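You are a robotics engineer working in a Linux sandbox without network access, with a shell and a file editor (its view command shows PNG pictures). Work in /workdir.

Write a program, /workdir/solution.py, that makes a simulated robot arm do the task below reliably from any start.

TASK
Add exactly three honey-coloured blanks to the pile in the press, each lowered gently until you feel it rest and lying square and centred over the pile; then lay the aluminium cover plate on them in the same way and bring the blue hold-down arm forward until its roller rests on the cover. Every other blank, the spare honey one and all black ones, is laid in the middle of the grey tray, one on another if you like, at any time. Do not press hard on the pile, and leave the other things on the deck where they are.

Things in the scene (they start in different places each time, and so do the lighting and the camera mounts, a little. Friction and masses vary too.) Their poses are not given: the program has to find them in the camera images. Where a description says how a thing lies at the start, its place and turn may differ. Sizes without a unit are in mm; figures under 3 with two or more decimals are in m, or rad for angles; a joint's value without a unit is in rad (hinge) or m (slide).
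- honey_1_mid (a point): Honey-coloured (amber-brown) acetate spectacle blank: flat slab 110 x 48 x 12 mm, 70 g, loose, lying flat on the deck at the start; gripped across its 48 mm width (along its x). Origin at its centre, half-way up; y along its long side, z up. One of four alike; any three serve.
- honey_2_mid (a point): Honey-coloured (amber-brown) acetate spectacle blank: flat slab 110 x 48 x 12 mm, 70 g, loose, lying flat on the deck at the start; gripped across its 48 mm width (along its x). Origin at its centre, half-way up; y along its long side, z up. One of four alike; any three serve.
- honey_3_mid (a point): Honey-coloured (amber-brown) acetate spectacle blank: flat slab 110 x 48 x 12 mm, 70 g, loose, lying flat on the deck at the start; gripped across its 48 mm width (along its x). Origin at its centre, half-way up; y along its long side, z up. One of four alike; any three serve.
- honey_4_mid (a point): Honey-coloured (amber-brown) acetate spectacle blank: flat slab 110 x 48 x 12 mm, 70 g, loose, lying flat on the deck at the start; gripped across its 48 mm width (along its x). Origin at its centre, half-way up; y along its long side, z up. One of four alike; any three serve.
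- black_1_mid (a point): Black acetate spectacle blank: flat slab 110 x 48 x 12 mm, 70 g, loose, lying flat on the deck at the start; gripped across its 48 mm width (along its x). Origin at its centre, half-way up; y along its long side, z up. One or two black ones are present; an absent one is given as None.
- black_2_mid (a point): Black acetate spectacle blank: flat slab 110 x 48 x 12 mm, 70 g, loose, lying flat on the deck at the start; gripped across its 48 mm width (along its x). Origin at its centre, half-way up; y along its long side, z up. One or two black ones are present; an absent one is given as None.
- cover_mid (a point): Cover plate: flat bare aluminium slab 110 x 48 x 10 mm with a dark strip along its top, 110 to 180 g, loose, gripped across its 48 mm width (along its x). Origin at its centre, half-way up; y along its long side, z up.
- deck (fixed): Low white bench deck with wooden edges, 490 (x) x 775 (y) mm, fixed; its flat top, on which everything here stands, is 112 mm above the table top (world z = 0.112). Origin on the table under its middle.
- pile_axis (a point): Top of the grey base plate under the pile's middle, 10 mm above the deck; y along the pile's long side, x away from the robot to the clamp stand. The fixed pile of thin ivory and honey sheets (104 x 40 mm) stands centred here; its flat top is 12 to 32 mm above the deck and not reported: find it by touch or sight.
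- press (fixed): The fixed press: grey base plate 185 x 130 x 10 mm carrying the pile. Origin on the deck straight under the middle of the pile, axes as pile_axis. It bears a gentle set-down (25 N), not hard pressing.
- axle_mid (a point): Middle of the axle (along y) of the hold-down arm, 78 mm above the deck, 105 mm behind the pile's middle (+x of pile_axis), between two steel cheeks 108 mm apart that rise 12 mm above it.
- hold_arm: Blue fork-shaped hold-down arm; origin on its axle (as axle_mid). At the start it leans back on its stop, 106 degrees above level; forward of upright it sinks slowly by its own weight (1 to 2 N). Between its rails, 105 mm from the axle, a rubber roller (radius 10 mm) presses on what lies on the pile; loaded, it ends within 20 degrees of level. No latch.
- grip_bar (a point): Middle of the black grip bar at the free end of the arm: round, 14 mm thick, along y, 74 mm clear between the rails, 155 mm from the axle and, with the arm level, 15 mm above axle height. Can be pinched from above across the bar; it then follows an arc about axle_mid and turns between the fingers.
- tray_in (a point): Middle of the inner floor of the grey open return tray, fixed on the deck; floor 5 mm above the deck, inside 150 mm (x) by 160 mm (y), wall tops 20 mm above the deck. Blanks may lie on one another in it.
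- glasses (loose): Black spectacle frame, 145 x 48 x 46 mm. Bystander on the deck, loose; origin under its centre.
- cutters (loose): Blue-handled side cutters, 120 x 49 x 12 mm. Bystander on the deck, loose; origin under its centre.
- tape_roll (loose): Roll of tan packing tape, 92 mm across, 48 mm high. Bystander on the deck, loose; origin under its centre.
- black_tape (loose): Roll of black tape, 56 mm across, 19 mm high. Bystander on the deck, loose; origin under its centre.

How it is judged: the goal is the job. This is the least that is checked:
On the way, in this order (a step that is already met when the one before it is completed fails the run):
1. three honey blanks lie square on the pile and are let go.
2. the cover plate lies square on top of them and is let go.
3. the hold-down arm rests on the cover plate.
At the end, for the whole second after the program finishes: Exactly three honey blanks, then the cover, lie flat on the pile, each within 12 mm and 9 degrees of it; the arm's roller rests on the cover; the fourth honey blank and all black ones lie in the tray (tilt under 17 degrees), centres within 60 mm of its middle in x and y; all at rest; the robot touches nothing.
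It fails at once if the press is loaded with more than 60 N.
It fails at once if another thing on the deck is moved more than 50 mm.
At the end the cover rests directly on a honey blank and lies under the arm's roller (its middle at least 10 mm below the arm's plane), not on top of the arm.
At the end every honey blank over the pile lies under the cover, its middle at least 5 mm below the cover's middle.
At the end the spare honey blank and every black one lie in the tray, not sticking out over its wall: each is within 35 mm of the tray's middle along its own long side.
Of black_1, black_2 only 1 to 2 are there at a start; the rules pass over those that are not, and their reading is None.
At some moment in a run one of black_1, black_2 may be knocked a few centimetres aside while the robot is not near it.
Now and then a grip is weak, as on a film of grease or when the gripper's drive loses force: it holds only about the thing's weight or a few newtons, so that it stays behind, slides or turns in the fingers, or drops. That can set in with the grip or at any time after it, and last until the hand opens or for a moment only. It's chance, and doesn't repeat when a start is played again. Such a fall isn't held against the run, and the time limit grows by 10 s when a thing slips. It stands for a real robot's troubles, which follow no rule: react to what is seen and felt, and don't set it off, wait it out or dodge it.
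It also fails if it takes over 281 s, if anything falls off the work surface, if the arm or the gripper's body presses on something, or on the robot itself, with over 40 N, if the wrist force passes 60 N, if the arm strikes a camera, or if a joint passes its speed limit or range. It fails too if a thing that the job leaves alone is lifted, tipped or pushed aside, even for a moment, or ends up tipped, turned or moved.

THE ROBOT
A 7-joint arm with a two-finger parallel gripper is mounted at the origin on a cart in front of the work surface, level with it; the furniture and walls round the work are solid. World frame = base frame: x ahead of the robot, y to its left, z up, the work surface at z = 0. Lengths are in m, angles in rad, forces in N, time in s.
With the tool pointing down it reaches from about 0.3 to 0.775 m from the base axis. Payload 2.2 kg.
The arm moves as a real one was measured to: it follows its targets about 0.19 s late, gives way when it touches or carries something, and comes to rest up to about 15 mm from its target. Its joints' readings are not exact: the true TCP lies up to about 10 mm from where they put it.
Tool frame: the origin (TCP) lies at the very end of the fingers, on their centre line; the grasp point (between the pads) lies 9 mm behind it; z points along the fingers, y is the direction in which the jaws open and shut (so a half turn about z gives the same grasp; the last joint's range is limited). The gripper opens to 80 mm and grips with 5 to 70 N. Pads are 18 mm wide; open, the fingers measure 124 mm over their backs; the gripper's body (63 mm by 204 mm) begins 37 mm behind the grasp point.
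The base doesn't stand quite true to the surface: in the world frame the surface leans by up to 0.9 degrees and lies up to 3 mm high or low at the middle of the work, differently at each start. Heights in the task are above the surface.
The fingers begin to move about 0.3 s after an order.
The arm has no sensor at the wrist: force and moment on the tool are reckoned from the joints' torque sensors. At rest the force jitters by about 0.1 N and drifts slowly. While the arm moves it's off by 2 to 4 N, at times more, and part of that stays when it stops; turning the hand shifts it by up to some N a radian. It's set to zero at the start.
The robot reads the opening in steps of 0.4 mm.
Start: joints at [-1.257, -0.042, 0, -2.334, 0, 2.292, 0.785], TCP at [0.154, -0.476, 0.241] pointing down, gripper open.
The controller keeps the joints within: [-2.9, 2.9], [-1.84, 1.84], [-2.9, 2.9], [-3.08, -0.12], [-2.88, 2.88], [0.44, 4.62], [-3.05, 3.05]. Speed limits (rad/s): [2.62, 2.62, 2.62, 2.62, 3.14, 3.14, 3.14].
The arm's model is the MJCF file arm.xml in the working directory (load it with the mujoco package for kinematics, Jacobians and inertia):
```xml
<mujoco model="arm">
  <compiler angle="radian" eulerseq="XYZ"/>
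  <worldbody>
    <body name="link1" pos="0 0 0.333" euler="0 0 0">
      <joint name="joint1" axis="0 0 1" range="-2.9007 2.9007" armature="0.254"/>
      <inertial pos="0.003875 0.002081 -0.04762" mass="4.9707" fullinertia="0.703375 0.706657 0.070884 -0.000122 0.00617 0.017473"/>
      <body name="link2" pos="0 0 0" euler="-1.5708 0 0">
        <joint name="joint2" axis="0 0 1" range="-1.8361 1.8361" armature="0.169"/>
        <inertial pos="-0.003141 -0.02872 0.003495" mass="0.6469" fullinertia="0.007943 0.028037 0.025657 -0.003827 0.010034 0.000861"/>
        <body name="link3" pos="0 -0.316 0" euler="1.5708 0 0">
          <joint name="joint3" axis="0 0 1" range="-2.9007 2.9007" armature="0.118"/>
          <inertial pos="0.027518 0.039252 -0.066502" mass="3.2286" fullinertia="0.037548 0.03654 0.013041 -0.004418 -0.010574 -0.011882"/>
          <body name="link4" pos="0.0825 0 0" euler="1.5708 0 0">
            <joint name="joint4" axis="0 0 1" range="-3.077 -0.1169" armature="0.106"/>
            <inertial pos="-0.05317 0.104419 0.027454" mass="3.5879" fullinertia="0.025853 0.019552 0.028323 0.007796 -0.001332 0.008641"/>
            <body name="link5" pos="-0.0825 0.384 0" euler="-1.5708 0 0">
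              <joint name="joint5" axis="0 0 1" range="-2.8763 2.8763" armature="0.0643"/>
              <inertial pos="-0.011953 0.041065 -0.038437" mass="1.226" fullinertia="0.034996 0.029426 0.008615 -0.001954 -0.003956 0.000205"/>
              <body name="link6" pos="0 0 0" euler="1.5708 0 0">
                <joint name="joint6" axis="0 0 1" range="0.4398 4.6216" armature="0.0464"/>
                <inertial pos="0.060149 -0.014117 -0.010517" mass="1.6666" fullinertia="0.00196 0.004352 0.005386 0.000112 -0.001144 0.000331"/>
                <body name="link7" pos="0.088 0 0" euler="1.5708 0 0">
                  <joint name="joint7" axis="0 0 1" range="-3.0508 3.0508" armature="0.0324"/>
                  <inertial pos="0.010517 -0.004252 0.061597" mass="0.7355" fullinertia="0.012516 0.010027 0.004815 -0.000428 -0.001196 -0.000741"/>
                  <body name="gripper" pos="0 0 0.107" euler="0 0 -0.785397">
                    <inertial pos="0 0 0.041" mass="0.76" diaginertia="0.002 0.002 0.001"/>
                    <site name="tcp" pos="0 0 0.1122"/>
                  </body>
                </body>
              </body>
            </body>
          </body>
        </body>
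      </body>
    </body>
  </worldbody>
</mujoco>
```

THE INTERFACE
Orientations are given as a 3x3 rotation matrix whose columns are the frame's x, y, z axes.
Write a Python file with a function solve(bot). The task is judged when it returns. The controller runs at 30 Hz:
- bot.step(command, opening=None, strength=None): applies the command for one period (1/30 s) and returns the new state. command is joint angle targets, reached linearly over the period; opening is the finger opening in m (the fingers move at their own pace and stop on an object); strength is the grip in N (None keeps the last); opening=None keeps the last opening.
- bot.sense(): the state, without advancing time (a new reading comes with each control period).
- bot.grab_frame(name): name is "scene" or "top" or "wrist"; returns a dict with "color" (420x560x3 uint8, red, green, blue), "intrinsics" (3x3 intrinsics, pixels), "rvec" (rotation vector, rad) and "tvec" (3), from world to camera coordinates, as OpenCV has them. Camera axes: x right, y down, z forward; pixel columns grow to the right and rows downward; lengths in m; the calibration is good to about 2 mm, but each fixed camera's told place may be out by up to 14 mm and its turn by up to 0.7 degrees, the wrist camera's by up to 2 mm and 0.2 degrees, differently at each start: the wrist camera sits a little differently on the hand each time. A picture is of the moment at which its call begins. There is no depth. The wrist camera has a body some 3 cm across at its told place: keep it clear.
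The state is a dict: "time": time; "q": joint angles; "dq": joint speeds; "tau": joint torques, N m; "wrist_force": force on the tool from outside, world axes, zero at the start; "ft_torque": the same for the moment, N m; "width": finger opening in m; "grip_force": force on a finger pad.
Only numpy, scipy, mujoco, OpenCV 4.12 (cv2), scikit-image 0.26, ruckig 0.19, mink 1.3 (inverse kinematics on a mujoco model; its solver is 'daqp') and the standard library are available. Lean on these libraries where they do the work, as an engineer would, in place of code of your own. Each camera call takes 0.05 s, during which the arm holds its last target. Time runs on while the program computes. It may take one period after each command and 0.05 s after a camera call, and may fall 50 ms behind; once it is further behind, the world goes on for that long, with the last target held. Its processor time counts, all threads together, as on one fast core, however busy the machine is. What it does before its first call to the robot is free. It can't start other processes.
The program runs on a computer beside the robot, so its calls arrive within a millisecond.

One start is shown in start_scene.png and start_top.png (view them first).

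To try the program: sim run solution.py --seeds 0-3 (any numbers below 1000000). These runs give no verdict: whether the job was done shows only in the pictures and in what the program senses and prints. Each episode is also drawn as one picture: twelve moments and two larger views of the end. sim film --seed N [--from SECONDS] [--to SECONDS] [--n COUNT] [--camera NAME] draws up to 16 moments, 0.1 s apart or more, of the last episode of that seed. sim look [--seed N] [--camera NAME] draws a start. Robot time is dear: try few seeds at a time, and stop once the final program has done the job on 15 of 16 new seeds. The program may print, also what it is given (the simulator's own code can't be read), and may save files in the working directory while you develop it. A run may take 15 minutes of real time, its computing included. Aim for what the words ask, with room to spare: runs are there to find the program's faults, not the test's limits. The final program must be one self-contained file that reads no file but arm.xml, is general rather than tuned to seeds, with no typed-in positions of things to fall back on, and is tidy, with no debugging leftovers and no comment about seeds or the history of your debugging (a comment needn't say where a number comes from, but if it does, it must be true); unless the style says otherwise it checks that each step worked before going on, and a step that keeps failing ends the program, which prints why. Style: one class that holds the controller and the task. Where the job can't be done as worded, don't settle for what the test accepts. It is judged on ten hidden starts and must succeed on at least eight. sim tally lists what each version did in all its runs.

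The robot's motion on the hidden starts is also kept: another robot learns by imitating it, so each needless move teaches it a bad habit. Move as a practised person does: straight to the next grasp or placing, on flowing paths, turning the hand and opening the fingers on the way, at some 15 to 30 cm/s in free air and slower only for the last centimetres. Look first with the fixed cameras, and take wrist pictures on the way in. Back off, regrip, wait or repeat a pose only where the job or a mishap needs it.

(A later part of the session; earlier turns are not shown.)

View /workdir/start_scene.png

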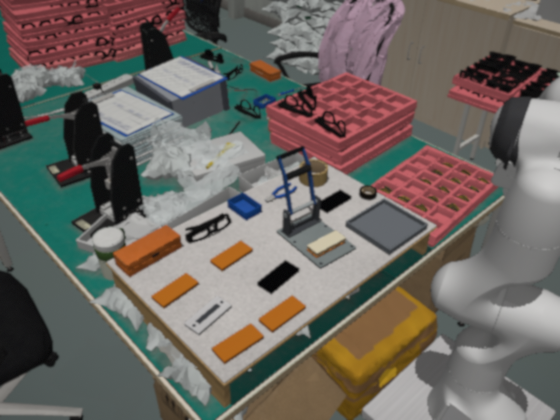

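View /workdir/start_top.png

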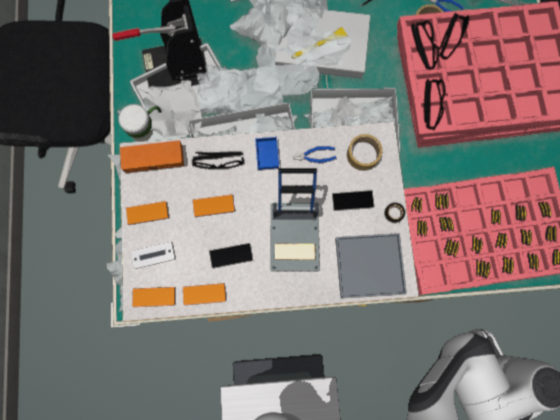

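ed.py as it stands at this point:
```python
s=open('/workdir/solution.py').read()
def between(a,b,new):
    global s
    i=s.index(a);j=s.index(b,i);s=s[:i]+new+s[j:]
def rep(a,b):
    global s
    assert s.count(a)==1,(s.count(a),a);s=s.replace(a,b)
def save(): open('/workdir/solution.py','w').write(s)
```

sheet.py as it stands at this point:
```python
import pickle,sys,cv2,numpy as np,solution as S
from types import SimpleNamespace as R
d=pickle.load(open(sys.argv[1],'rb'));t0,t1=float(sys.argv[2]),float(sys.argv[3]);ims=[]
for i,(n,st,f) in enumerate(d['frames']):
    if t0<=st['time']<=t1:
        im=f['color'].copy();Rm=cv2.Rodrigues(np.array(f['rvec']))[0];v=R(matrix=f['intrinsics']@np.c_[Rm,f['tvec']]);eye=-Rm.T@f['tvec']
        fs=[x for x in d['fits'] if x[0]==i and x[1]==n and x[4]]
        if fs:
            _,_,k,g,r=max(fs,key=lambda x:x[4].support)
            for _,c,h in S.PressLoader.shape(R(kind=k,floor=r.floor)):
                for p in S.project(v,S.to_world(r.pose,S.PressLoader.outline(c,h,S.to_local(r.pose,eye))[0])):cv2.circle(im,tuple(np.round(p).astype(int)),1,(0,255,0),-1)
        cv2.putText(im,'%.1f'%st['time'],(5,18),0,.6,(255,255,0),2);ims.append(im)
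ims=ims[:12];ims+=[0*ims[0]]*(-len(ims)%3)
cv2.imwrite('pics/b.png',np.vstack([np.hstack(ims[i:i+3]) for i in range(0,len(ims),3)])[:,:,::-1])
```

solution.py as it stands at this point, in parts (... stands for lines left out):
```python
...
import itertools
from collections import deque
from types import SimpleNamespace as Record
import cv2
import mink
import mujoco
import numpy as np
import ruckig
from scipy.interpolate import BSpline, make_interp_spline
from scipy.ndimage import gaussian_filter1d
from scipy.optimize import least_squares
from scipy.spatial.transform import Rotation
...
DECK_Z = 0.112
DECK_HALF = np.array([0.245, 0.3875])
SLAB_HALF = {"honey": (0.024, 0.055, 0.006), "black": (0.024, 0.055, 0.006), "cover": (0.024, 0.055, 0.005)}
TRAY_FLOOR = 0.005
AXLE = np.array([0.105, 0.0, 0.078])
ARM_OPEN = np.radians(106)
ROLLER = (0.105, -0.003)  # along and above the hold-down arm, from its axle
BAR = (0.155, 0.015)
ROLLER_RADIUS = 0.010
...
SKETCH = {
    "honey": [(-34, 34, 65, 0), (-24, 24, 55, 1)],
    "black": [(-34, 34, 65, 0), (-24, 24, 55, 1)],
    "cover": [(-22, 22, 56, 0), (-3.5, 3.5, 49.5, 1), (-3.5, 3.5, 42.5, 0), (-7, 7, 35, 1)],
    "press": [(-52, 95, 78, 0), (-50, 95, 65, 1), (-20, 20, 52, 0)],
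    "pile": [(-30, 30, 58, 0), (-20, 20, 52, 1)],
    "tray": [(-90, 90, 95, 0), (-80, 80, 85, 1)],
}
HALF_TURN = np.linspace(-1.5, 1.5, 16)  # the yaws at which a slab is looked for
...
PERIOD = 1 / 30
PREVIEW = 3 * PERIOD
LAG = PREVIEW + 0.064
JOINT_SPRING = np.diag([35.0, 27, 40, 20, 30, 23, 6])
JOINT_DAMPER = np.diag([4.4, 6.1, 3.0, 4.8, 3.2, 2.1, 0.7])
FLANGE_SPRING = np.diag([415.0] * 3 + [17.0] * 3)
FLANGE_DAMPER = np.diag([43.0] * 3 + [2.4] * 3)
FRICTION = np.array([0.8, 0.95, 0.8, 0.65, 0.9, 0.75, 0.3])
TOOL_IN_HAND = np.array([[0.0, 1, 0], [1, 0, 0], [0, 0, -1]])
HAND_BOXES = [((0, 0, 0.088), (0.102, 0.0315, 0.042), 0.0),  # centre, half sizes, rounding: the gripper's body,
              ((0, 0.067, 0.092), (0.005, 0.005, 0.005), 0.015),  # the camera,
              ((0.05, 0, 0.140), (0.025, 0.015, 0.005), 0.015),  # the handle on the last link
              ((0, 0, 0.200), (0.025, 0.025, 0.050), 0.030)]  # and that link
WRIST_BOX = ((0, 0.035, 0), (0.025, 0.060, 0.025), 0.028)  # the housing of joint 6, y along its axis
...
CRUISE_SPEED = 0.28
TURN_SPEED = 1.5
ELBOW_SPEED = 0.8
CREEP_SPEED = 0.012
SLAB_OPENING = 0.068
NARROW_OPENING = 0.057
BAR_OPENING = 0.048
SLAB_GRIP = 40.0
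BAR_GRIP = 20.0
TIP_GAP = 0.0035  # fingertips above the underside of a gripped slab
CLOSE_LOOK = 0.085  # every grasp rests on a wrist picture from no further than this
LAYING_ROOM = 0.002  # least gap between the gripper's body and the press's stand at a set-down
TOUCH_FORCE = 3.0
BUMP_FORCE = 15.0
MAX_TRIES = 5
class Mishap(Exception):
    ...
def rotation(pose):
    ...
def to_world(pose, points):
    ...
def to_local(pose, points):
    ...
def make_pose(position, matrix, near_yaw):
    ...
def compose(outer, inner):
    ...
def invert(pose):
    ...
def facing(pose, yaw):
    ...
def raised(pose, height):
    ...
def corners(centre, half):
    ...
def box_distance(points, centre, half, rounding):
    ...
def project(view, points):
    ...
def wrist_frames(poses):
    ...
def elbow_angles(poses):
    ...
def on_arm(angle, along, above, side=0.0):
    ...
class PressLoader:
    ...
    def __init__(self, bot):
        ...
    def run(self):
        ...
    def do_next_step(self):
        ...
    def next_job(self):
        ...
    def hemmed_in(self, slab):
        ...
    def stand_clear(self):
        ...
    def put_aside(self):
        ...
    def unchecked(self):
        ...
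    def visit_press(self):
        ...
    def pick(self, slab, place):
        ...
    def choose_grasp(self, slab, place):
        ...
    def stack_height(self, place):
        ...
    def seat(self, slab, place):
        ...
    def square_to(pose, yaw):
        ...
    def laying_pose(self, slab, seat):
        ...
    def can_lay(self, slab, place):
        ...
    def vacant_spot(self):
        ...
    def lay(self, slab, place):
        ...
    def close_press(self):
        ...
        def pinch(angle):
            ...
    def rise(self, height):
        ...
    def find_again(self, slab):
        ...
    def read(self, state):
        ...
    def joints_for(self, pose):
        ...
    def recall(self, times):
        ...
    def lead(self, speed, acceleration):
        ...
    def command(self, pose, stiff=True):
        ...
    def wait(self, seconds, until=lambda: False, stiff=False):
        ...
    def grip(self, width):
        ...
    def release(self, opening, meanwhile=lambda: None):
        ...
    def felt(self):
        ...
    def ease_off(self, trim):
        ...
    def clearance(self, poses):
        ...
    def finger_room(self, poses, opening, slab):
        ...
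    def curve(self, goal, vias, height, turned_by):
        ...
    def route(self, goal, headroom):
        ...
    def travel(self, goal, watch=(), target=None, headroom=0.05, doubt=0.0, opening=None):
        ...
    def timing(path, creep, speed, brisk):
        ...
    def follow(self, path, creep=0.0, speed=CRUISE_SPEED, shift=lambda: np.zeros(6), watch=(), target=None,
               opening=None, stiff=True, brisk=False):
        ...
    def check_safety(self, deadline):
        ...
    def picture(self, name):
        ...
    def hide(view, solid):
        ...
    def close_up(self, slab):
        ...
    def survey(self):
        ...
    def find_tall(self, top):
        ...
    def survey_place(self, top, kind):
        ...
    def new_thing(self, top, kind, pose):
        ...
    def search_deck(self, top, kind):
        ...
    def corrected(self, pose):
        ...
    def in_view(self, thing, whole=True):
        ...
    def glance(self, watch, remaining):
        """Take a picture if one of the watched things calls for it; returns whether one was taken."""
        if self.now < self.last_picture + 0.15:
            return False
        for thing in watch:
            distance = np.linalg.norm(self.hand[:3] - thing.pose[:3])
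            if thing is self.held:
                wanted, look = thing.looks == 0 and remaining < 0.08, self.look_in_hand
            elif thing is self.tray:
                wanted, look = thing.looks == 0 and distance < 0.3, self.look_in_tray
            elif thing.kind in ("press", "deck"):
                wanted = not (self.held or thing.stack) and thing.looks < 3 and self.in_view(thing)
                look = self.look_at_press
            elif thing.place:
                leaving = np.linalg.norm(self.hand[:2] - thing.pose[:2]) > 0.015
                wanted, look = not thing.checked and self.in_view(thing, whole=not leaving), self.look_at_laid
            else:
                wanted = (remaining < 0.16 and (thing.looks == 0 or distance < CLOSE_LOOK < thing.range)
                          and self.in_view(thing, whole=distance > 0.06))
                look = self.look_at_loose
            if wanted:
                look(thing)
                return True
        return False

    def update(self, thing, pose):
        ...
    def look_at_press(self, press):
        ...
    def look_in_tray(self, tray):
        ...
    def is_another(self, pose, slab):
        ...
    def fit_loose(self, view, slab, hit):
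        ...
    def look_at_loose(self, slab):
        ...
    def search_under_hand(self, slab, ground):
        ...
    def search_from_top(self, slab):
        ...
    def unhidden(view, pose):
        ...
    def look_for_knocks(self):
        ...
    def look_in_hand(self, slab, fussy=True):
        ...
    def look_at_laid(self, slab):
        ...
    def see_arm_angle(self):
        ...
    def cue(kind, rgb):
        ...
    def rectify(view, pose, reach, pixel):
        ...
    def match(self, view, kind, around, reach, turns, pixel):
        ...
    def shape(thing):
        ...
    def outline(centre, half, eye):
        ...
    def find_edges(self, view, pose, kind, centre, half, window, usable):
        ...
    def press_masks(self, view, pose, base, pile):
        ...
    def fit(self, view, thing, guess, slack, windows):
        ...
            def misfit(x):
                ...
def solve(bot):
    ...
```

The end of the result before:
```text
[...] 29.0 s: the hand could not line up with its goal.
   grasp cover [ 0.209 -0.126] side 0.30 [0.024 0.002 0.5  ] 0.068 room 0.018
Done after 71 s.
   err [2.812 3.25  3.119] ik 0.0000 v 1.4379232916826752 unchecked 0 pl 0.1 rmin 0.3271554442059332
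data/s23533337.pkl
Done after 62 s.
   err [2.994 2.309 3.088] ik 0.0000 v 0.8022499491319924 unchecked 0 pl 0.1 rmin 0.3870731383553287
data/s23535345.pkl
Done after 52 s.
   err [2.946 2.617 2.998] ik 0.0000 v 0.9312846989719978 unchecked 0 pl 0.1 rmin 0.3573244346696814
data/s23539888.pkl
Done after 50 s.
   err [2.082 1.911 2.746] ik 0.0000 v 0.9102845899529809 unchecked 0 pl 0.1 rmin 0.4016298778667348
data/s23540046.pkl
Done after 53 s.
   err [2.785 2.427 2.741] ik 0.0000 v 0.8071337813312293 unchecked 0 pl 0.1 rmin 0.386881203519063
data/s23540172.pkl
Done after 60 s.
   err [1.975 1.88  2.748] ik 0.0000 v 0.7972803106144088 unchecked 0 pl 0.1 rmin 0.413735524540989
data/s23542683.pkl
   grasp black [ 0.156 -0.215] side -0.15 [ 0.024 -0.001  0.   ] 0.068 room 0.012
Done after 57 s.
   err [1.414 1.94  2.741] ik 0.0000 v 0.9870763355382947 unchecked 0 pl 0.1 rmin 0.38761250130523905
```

```bash
cd /workdir; python - <<'E'
from ed import *
rep("and self.in_view(thing, whole=distance > 0.06))","and (distance < 0.065 or self.in_view(thing)))")
save()
E
python mkdev.py; sim run dev.py --seeds 5,12,13,14
cat > ends.py <<'E'
import cv2,numpy as np,sys,glob,os
ims=[]
for k in sys.argv[1:]:
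    p=max(glob.glob('/workdir/pics/film_*_%s.png'%k),key=os.path.getmtime);im=cv2.imread(p)[675:]
    im=np.hstack([cv2.resize(im[:,:600],(400,300),interpolation=cv2.INTER_AREA),cv2.resize(im[110:360,700:1075],(450,300),interpolation=cv2.INTER_CUBIC)]);cv2.putText(im,k,(330,30),0,1,(0,255,255),2);ims.append(im)
ims+=[0*ims[0]]*(len(ims)%2)
cv2.imwrite('/workdir/pics/b.png',np.vstack([np.hstack(ims[i:i+2]) for i in range(0,len(ims),2)]))
E
python ends.py 5 12 13 14
```

View /workdir/pics/b.png

```text
seed 5: ran (66.03 s, 0.35 s of it while the program computed)
  peaks (forces smoothed over 0.04 s; joint_speed as a share of its limit): {'wrist_N': 10.07, 'joint_speed': 0.41}
  printed:
    Done after 65 s.
    r25886564 p+1.6 p+0.8 p-0.2 p+0.3 touch -3.0/-2.6 w13.3 t+1.0 t-1.2 t-0.0 | err [5.4 5.8 6.4]
    weak []
    laid: [ 1.9 -0.   0.2] [2.1 0.1 0.1] [ 2.1 -0.2  0.1] [ 2.4  1.  -0.4] [1.3 1.2 0.1] [ 1.7 -1.1 -0. ] [ 1.4 -1.3 -0.1]
seed 12: ran (68.47 s, 0.6 s of it while the program computed)
  peaks (forces smoothed over 0.04 s; joint_speed as a share of its limit): {'wrist_N': 15.75, 'joint_speed': 0.33}
  printed:
    17.1 s: a black blank has been knocked aside.
    49.3 s: the fingers closed to 35 mm.
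    Done after 67 s.
    r25890177 p+2.1 p+0.1 p+1.0 p-0.2 touch 4.7/5.7 w13.3 t-2.6 t+0.1 t-1.4 | err [ 5.2  9.5 16.4]
    weak []
    laid: [1.2 1.3 0.2] [ 1.1 -0.7  0.1] [ 1.2 -1.4  0.3] [0.6 0.6 0.3] [ 1.3  0.  -0.3] [0.7 1.  0.1] [ 0.4 -1.6  0.2]
seed 13: ran (65.37 s, 0.15 s of it while the program computed)
  peaks (forces smoothed over 0.04 s; joint_speed as a share of its limit): {'wrist_N': 8.5, 'joint_speed': 0.33}
  printed:
    Done after 64 s.
    r25892709 p+1.6 p+0.8 p-0.0 p-0.1 touch 6.2/5.5 w13.3 t-0.8 t-0.3 t-5.1 | err [5.4 4.8 5.7]
    weak [(20.8, 17.2), (61.1, 7.4)]
    laid: [2.2 0.9 0.1] [ 2.3 -0.4  0.1] [ 2.   0.3 -0. ] [2.1 0.1 0.2] [ 1.7  0.4 -0. ] [ 2.4 -0.2 -0. ] [ 0.7 -0.5  0.2]
seed 14: ran (79.63 s, 0.52 s of it while the program computed)
  peaks (forces smoothed over 0.04 s; joint_speed as a share of its limit): {'wrist_N': 34.08, 'joint_speed': 0.57}
  printed:
    60.8 s: a black blank was knocked askew in the tray.
    68.3 s: the fingers closed to 39 mm.
    71.2 s: the fingers closed to 38 mm.
    74.1 s: the fingers closed to 41 mm.
    78.1 s: the fingers closed to 36 mm.
    Giving up after 78 s: 5 tries in a row failed, the last because the fingers closed to 36 mm.
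    r25901470 p+3.0 p+0.4 p+0.2 p-0.2 touch 0.8/1.5 w13.3 t+0.3 t-1.3 d-1.6 | err [5.4 3.9 5.9]
    weak []
    laid: [1.5 0.2 0.1] [ 1.6 -1.6  0.3] [ 1.3 -1.5  0.1] [ 1.  -0.   0.3] [ 1.6  0.  -0.2]
seed 5 drawn, picture: /workdir/pics/film_23_5.png
seed 12 drawn, picture: /workdir/pics/film_23_12.png
seed 13 drawn, picture: /workdir/pics/film_23_13.png
seed 14 drawn, picture: /workdir/pics/film_23_14.png
4 run
```

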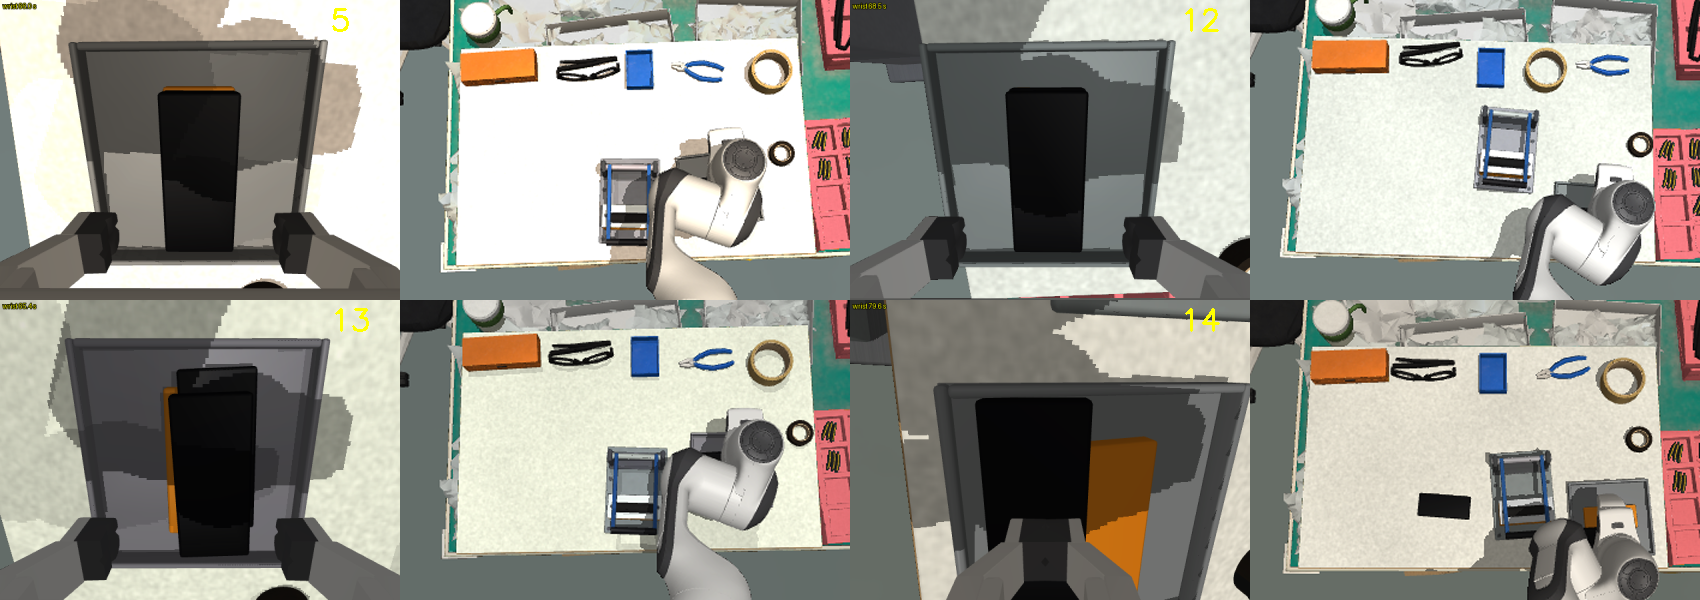

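```bash
cd /workdir; awk '$1>44 && $1<56' data/r25890177.txt; echo; awk '$1>54' data/r25901470.txt; awk '$1>58' data/r25892709.txt; python sheet.py data/r25890177.pkl 46 53; cp pics/b.png pics/a.png; python sheet.py data/r25901470.pkl 60 75
```

View /workdir/pics/a.png

View /workdir/pics/b.png

```text
45.1   touch [-0.6  0.7  3.4]
45.5 LAID honey tray True early -2.6
45.5 PICK black [716.4  91.9 123.8 -20.3   0.    0. ] side -0.35 [ 0.   0.  -2.5  0.   0.   0. ] 0.068
46.1   laid honey (array([ 1.3,  0. ,  0.8, -0.3,  0. ,  0. ]), '0.93')
48.0   see black (array([716.5,  90.5, 123.3, -19.7,   0. ,   0. ]), array([ 0.1, -1.3, -0.5,  0.6]), '0.98 22.0')
48.4   see black (array([716.7,  91.7, 124.2, -19.8,   0. ,   0. ]), array([ 0.2,  1.1,  0.9, -0.1]), '1.00 22.0')
48.7   touch [-3.5  0.1 11.6]
48.7   err at grip [ 3.5  0.   0.  -0.1 -0.9  0.4]
50.6   see black (array([717. ,  90.4, 123.6, -19.9,   0. ,   0. ]), array([ 0.2, -1.2, -0.6, -0.1]), '1.00 22.0')
50.6   see black (array([717.1,  90.5, 123.6, -19.8,  -2.1,  -0.7]), array([ 0.3, -1.2, -0.6, -0.1]), '1.00 22.0')
50.6 PICK black [717.   90.4 123.6 -19.9   0.    0. ] side -0.35 [ 0.   0.  -2.5  0.   0.   0. ] 0.068
50.8   see black (array([717. ,  90.4, 123.7, -19.9,   0. ,   0. ]), array([ 0. ,  0. ,  0.1, -0. ]), '1.00 22.0')
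50.8   see black (array([717.1,  90.4, 123.5, -19.8,  -2. ,  -0.7]), array([ 0.1,  0. , -0. ,  0. ]), '1.00 22.0')
51.5   see black (array([716.7,  91.7, 124. , -19.8,   0. ,   0. ]), array([-0.3,  1.3,  0.3,  0.1]), '1.00 22.0')
51.5   see black (array([716.8,  91.7, 123.9, -19.7,  -1.9,  -0.8]), array([-0.2,  1.3,  0.2,  0.2]), '1.00 22.0')
52.2   err at grip [-0.3 -0.3 -1.3 -0.  -0.1  0. ]
52.9   gripped 47.6 [-0.1 -0.3 -1.1 -0.  -0.1  0. ]
55.5   inhand black (array([-0.1,  1.9,  3.8,  0.1,  0. , -0.7]), '1.00') [ 0.   0.4  3.8  0.   0.  -0. ]

55.1   touch [-1.3  2.1  3.4]
55.5 LAID black tray True early -1.3
55.5 PICK black [473.5  77.8 119.3  -4.6   0.    0. ] side -0.08 [ 0.   0.  -2.5  0.   0.   0. ] 0.068
56.1   laid black (array([ 1. , -0.2,  1.9,  0. ,  0. ,  0. ]), '0.93')
57.5   see black (array([473.2,  77.3, 118.4,  -5.2,   0. ,   0. ]), array([-0.3, -0.5, -0.9, -0.6]), '1.00 22.0')
57.8   see black (array([473.6,  77.8, 119. ,  -5.1,   0. ,   0. ]), array([0.4, 0.6, 0.7, 0.1]), '1.00 22.0')
58.6   err at grip [ 0.3  0.   1.8 -0.2 -0.1  0. ]
59.2   gripped 47.6 [ 0.1 -0.   0.5 -0.2 -0.  -0. ]
62.0   inhand black (array([ 0.6,  1. ,  1.5,  0.1, -0. , -0.4]), '1.00') [-0.  -0.   0.7  0.   0.  -0. ]
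64.1   touch [0.  0.  3.4]
64.5 LAID black deck True early -1.6
64.5 PICK black [ 400.3 -252.   138.7    3.3    0.     0. ] side 0.06 [ 0.   0.  -2.5  0.   0.   0. ] 0.068
66.3   see black (array([ 403.2, -256.5,  127.3,    3. ,    0. ,    0. ]), array([  2.9,  -4.4, -11.4,  -0.3]), '0.88 22.0')
66.3   see black (array([ 402.6, -255.4,  129.5,    3.3,  -16.5,   -0.7]), array([ 2.3, -3.3, -9.3, -0. ]), '0.91 22.0')
66.8   see black (array([ 402.1, -251.7,  128.6,    3.1,    0. ,    0. ]), array([-1.1,  4.7,  1.2,  0.1]), '0.88 22.0')
66.8   see black (array([ 401.7, -251.6,  130.8,    3.8,  -18. ,   -1.9]), array([-1.5,  4.9,  3.4,  0.8]), '1.00 22.0')
67.7   touch [-8.5  3.  14. ]
67.7   err at grip [-1.6 -1.6  0.  -0.2 -0.3 -0.1]
69.6   see black (array([ 401.2, -250.8,  132.2,    3.2,    0. ,    0. ]), array([-0.5,  0.7,  1.4, -0.7]), '0.89 22.0')
69.6   see black (array([ 401.8, -250.9,  131.7,    3.4,  -16.6,   -1. ]), array([ 0.1,  0.6,  0.9, -0.5]), '1.00 22.0')
69.6 PICK black [ 401.8 -250.9  131.7    3.4  -16.6   -1. ] side 0.06 [ 0.   0.  -2.5  0.   0.   0. ] 0.057
69.8   see black (array([ 401.8, -251. ,  131.6,    3.4,  -16.6,   -1. ]), array([ 0. , -0. , -0.1, -0. ]), '1.00 22.0')
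69.8   see black (array([ 401.8, -251. ,  131.6,    3.4,  -16.8,   -1. ]), array([ 0. , -0. , -0.1, -0. ]), '1.00 22.0')
70.3   see black (array([ 402. , -250.6,  131.8,    3.4,  -16.6,   -1. ]), array([0.2, 0.3, 0.1, 0.1]), '1.00 22.0')
70.3   see black (array([ 402. , -250.7,  131.8,    3.4,  -17.1,   -0.8]), array([0.2, 0.3, 0.2, 0. ]), '1.00 22.0')
70.7   touch [-11.8   3.6  20.9]
70.7   err at grip [ 0.6 -0.3  0.  -0.1 -0.3 -0. ]
72.5   see black (array([ 400.8, -245.1,  132.4,    3.2,    0. ,    0. ]), array([-1.2,  5.6,  0.7, -0.3]), '0.82 22.0')
72.5   see black (array([ 401.7, -251.1,  131.5,    3.4,  -17.2,   -1.3]), array([-0.3, -0.5, -0.3,  0. ]), '1.00 22.0')
72.5 PICK black [ 401.7 -251.1  131.5    3.4  -17.2   -1.3] side 0.06 [ 0.   0.  -2.5  0.   0.   0. ] 0.057
72.8   see black (array([ 401.7, -251.1,  131.5,    3.4,  -17.2,   -1.3]), array([0., 0., 0., 0.]), '1.00 22.0')
72.8   see black (array([ 401.7, -251.1,  131.5,    3.5,  -17.3,   -1.3]), array([ 0.,  0., -0.,  0.]), '1.00 22.0')
73.2   see black (array([ 402.1, -250.6,  131.7,    3.5,  -17.2,   -1.3]), array([0.3, 0.5, 0.1, 0. ]), '1.00 22.0')
73.2   see black (array([ 402.1, -250.6,  132. ,    3.4,  -16.6,   -0.7]), array([ 0.3,  0.5,  0.4, -0.1]), '1.00 22.0')
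73.6   touch [-0.6  2.7  6.6]
73.6   err at grip [-0.7  0.1  0.  -0.  -0.   0. ]
76.1   see black (array([ 400.8, -245. ,  132.3,    3.2,    0. ,    0. ]), array([-1.2,  5.6,  0.7, -0.3]), '0.82 22.0')
76.1   see black (array([ 401. , -244.9,  138.9,    4.2,  -20.8,   -4.7]), array([-1.1,  5.7,  7.3,  0.8]), '0.95 22.0')
76.1 PICK black [ 401.  -244.9  138.9    4.2  -20.8   -4.7] side 0.07 [ 0.   0.  -2.5  0.   0.   0. ] 0.068
76.3   see black (array([ 401.3, -245. ,  131.3,    4.5,  -20.8,   -4.7]), array([ 0.3, -0.1, -7.7,  0.2]), '0.82 22.0')
76.3   see black (array([ 399.5, -244.7,  139.4,    4.2,  -36.5,   -1.8]), array([-1.5,  0.2,  0.4, -0.1]), '0.84 22.0')
76.8   see black (array([ 402.4, -250.5,  129.6,    4.8,  -20.8,   -4.7]), array([ 1.1, -5.6, -1.7,  0.3]), '0.77 22.0')
76.8   see black (array([ 402.4, -250.4,  132.1,    3.4,  -17. ,   -0.6]), array([ 1.1, -5.4,  0.8, -1.1]), '1.00 22.0')
77.4   touch [-2.   2.2  7.2]
77.4   err at grip [1.1 0.5 0.  0.  0.1 0.1]
58.4   gripped 47.6 [ 0.  -0.6  0.9 -0.1 -0.   0. ]
60.4   inhand black (array([ 0.9,  1.4,  1.4, -0.1, -0. ,  0.3]), '1.00') [-0.   0.5  0.5  0.   0.  -0. ]
62.4   touch [-1.2 -0.3  4.2]
62.8 LAID black tray True early -5.1
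63.9   laid black (array([ 0.9, -7.2,  0.5,  0.2,  0. ,  0. ]), '0.25')
63.9   laid black (array([ 0.4, -6.9,  0.2, -2.3,  0. ,  0. ]), '0.25')
```

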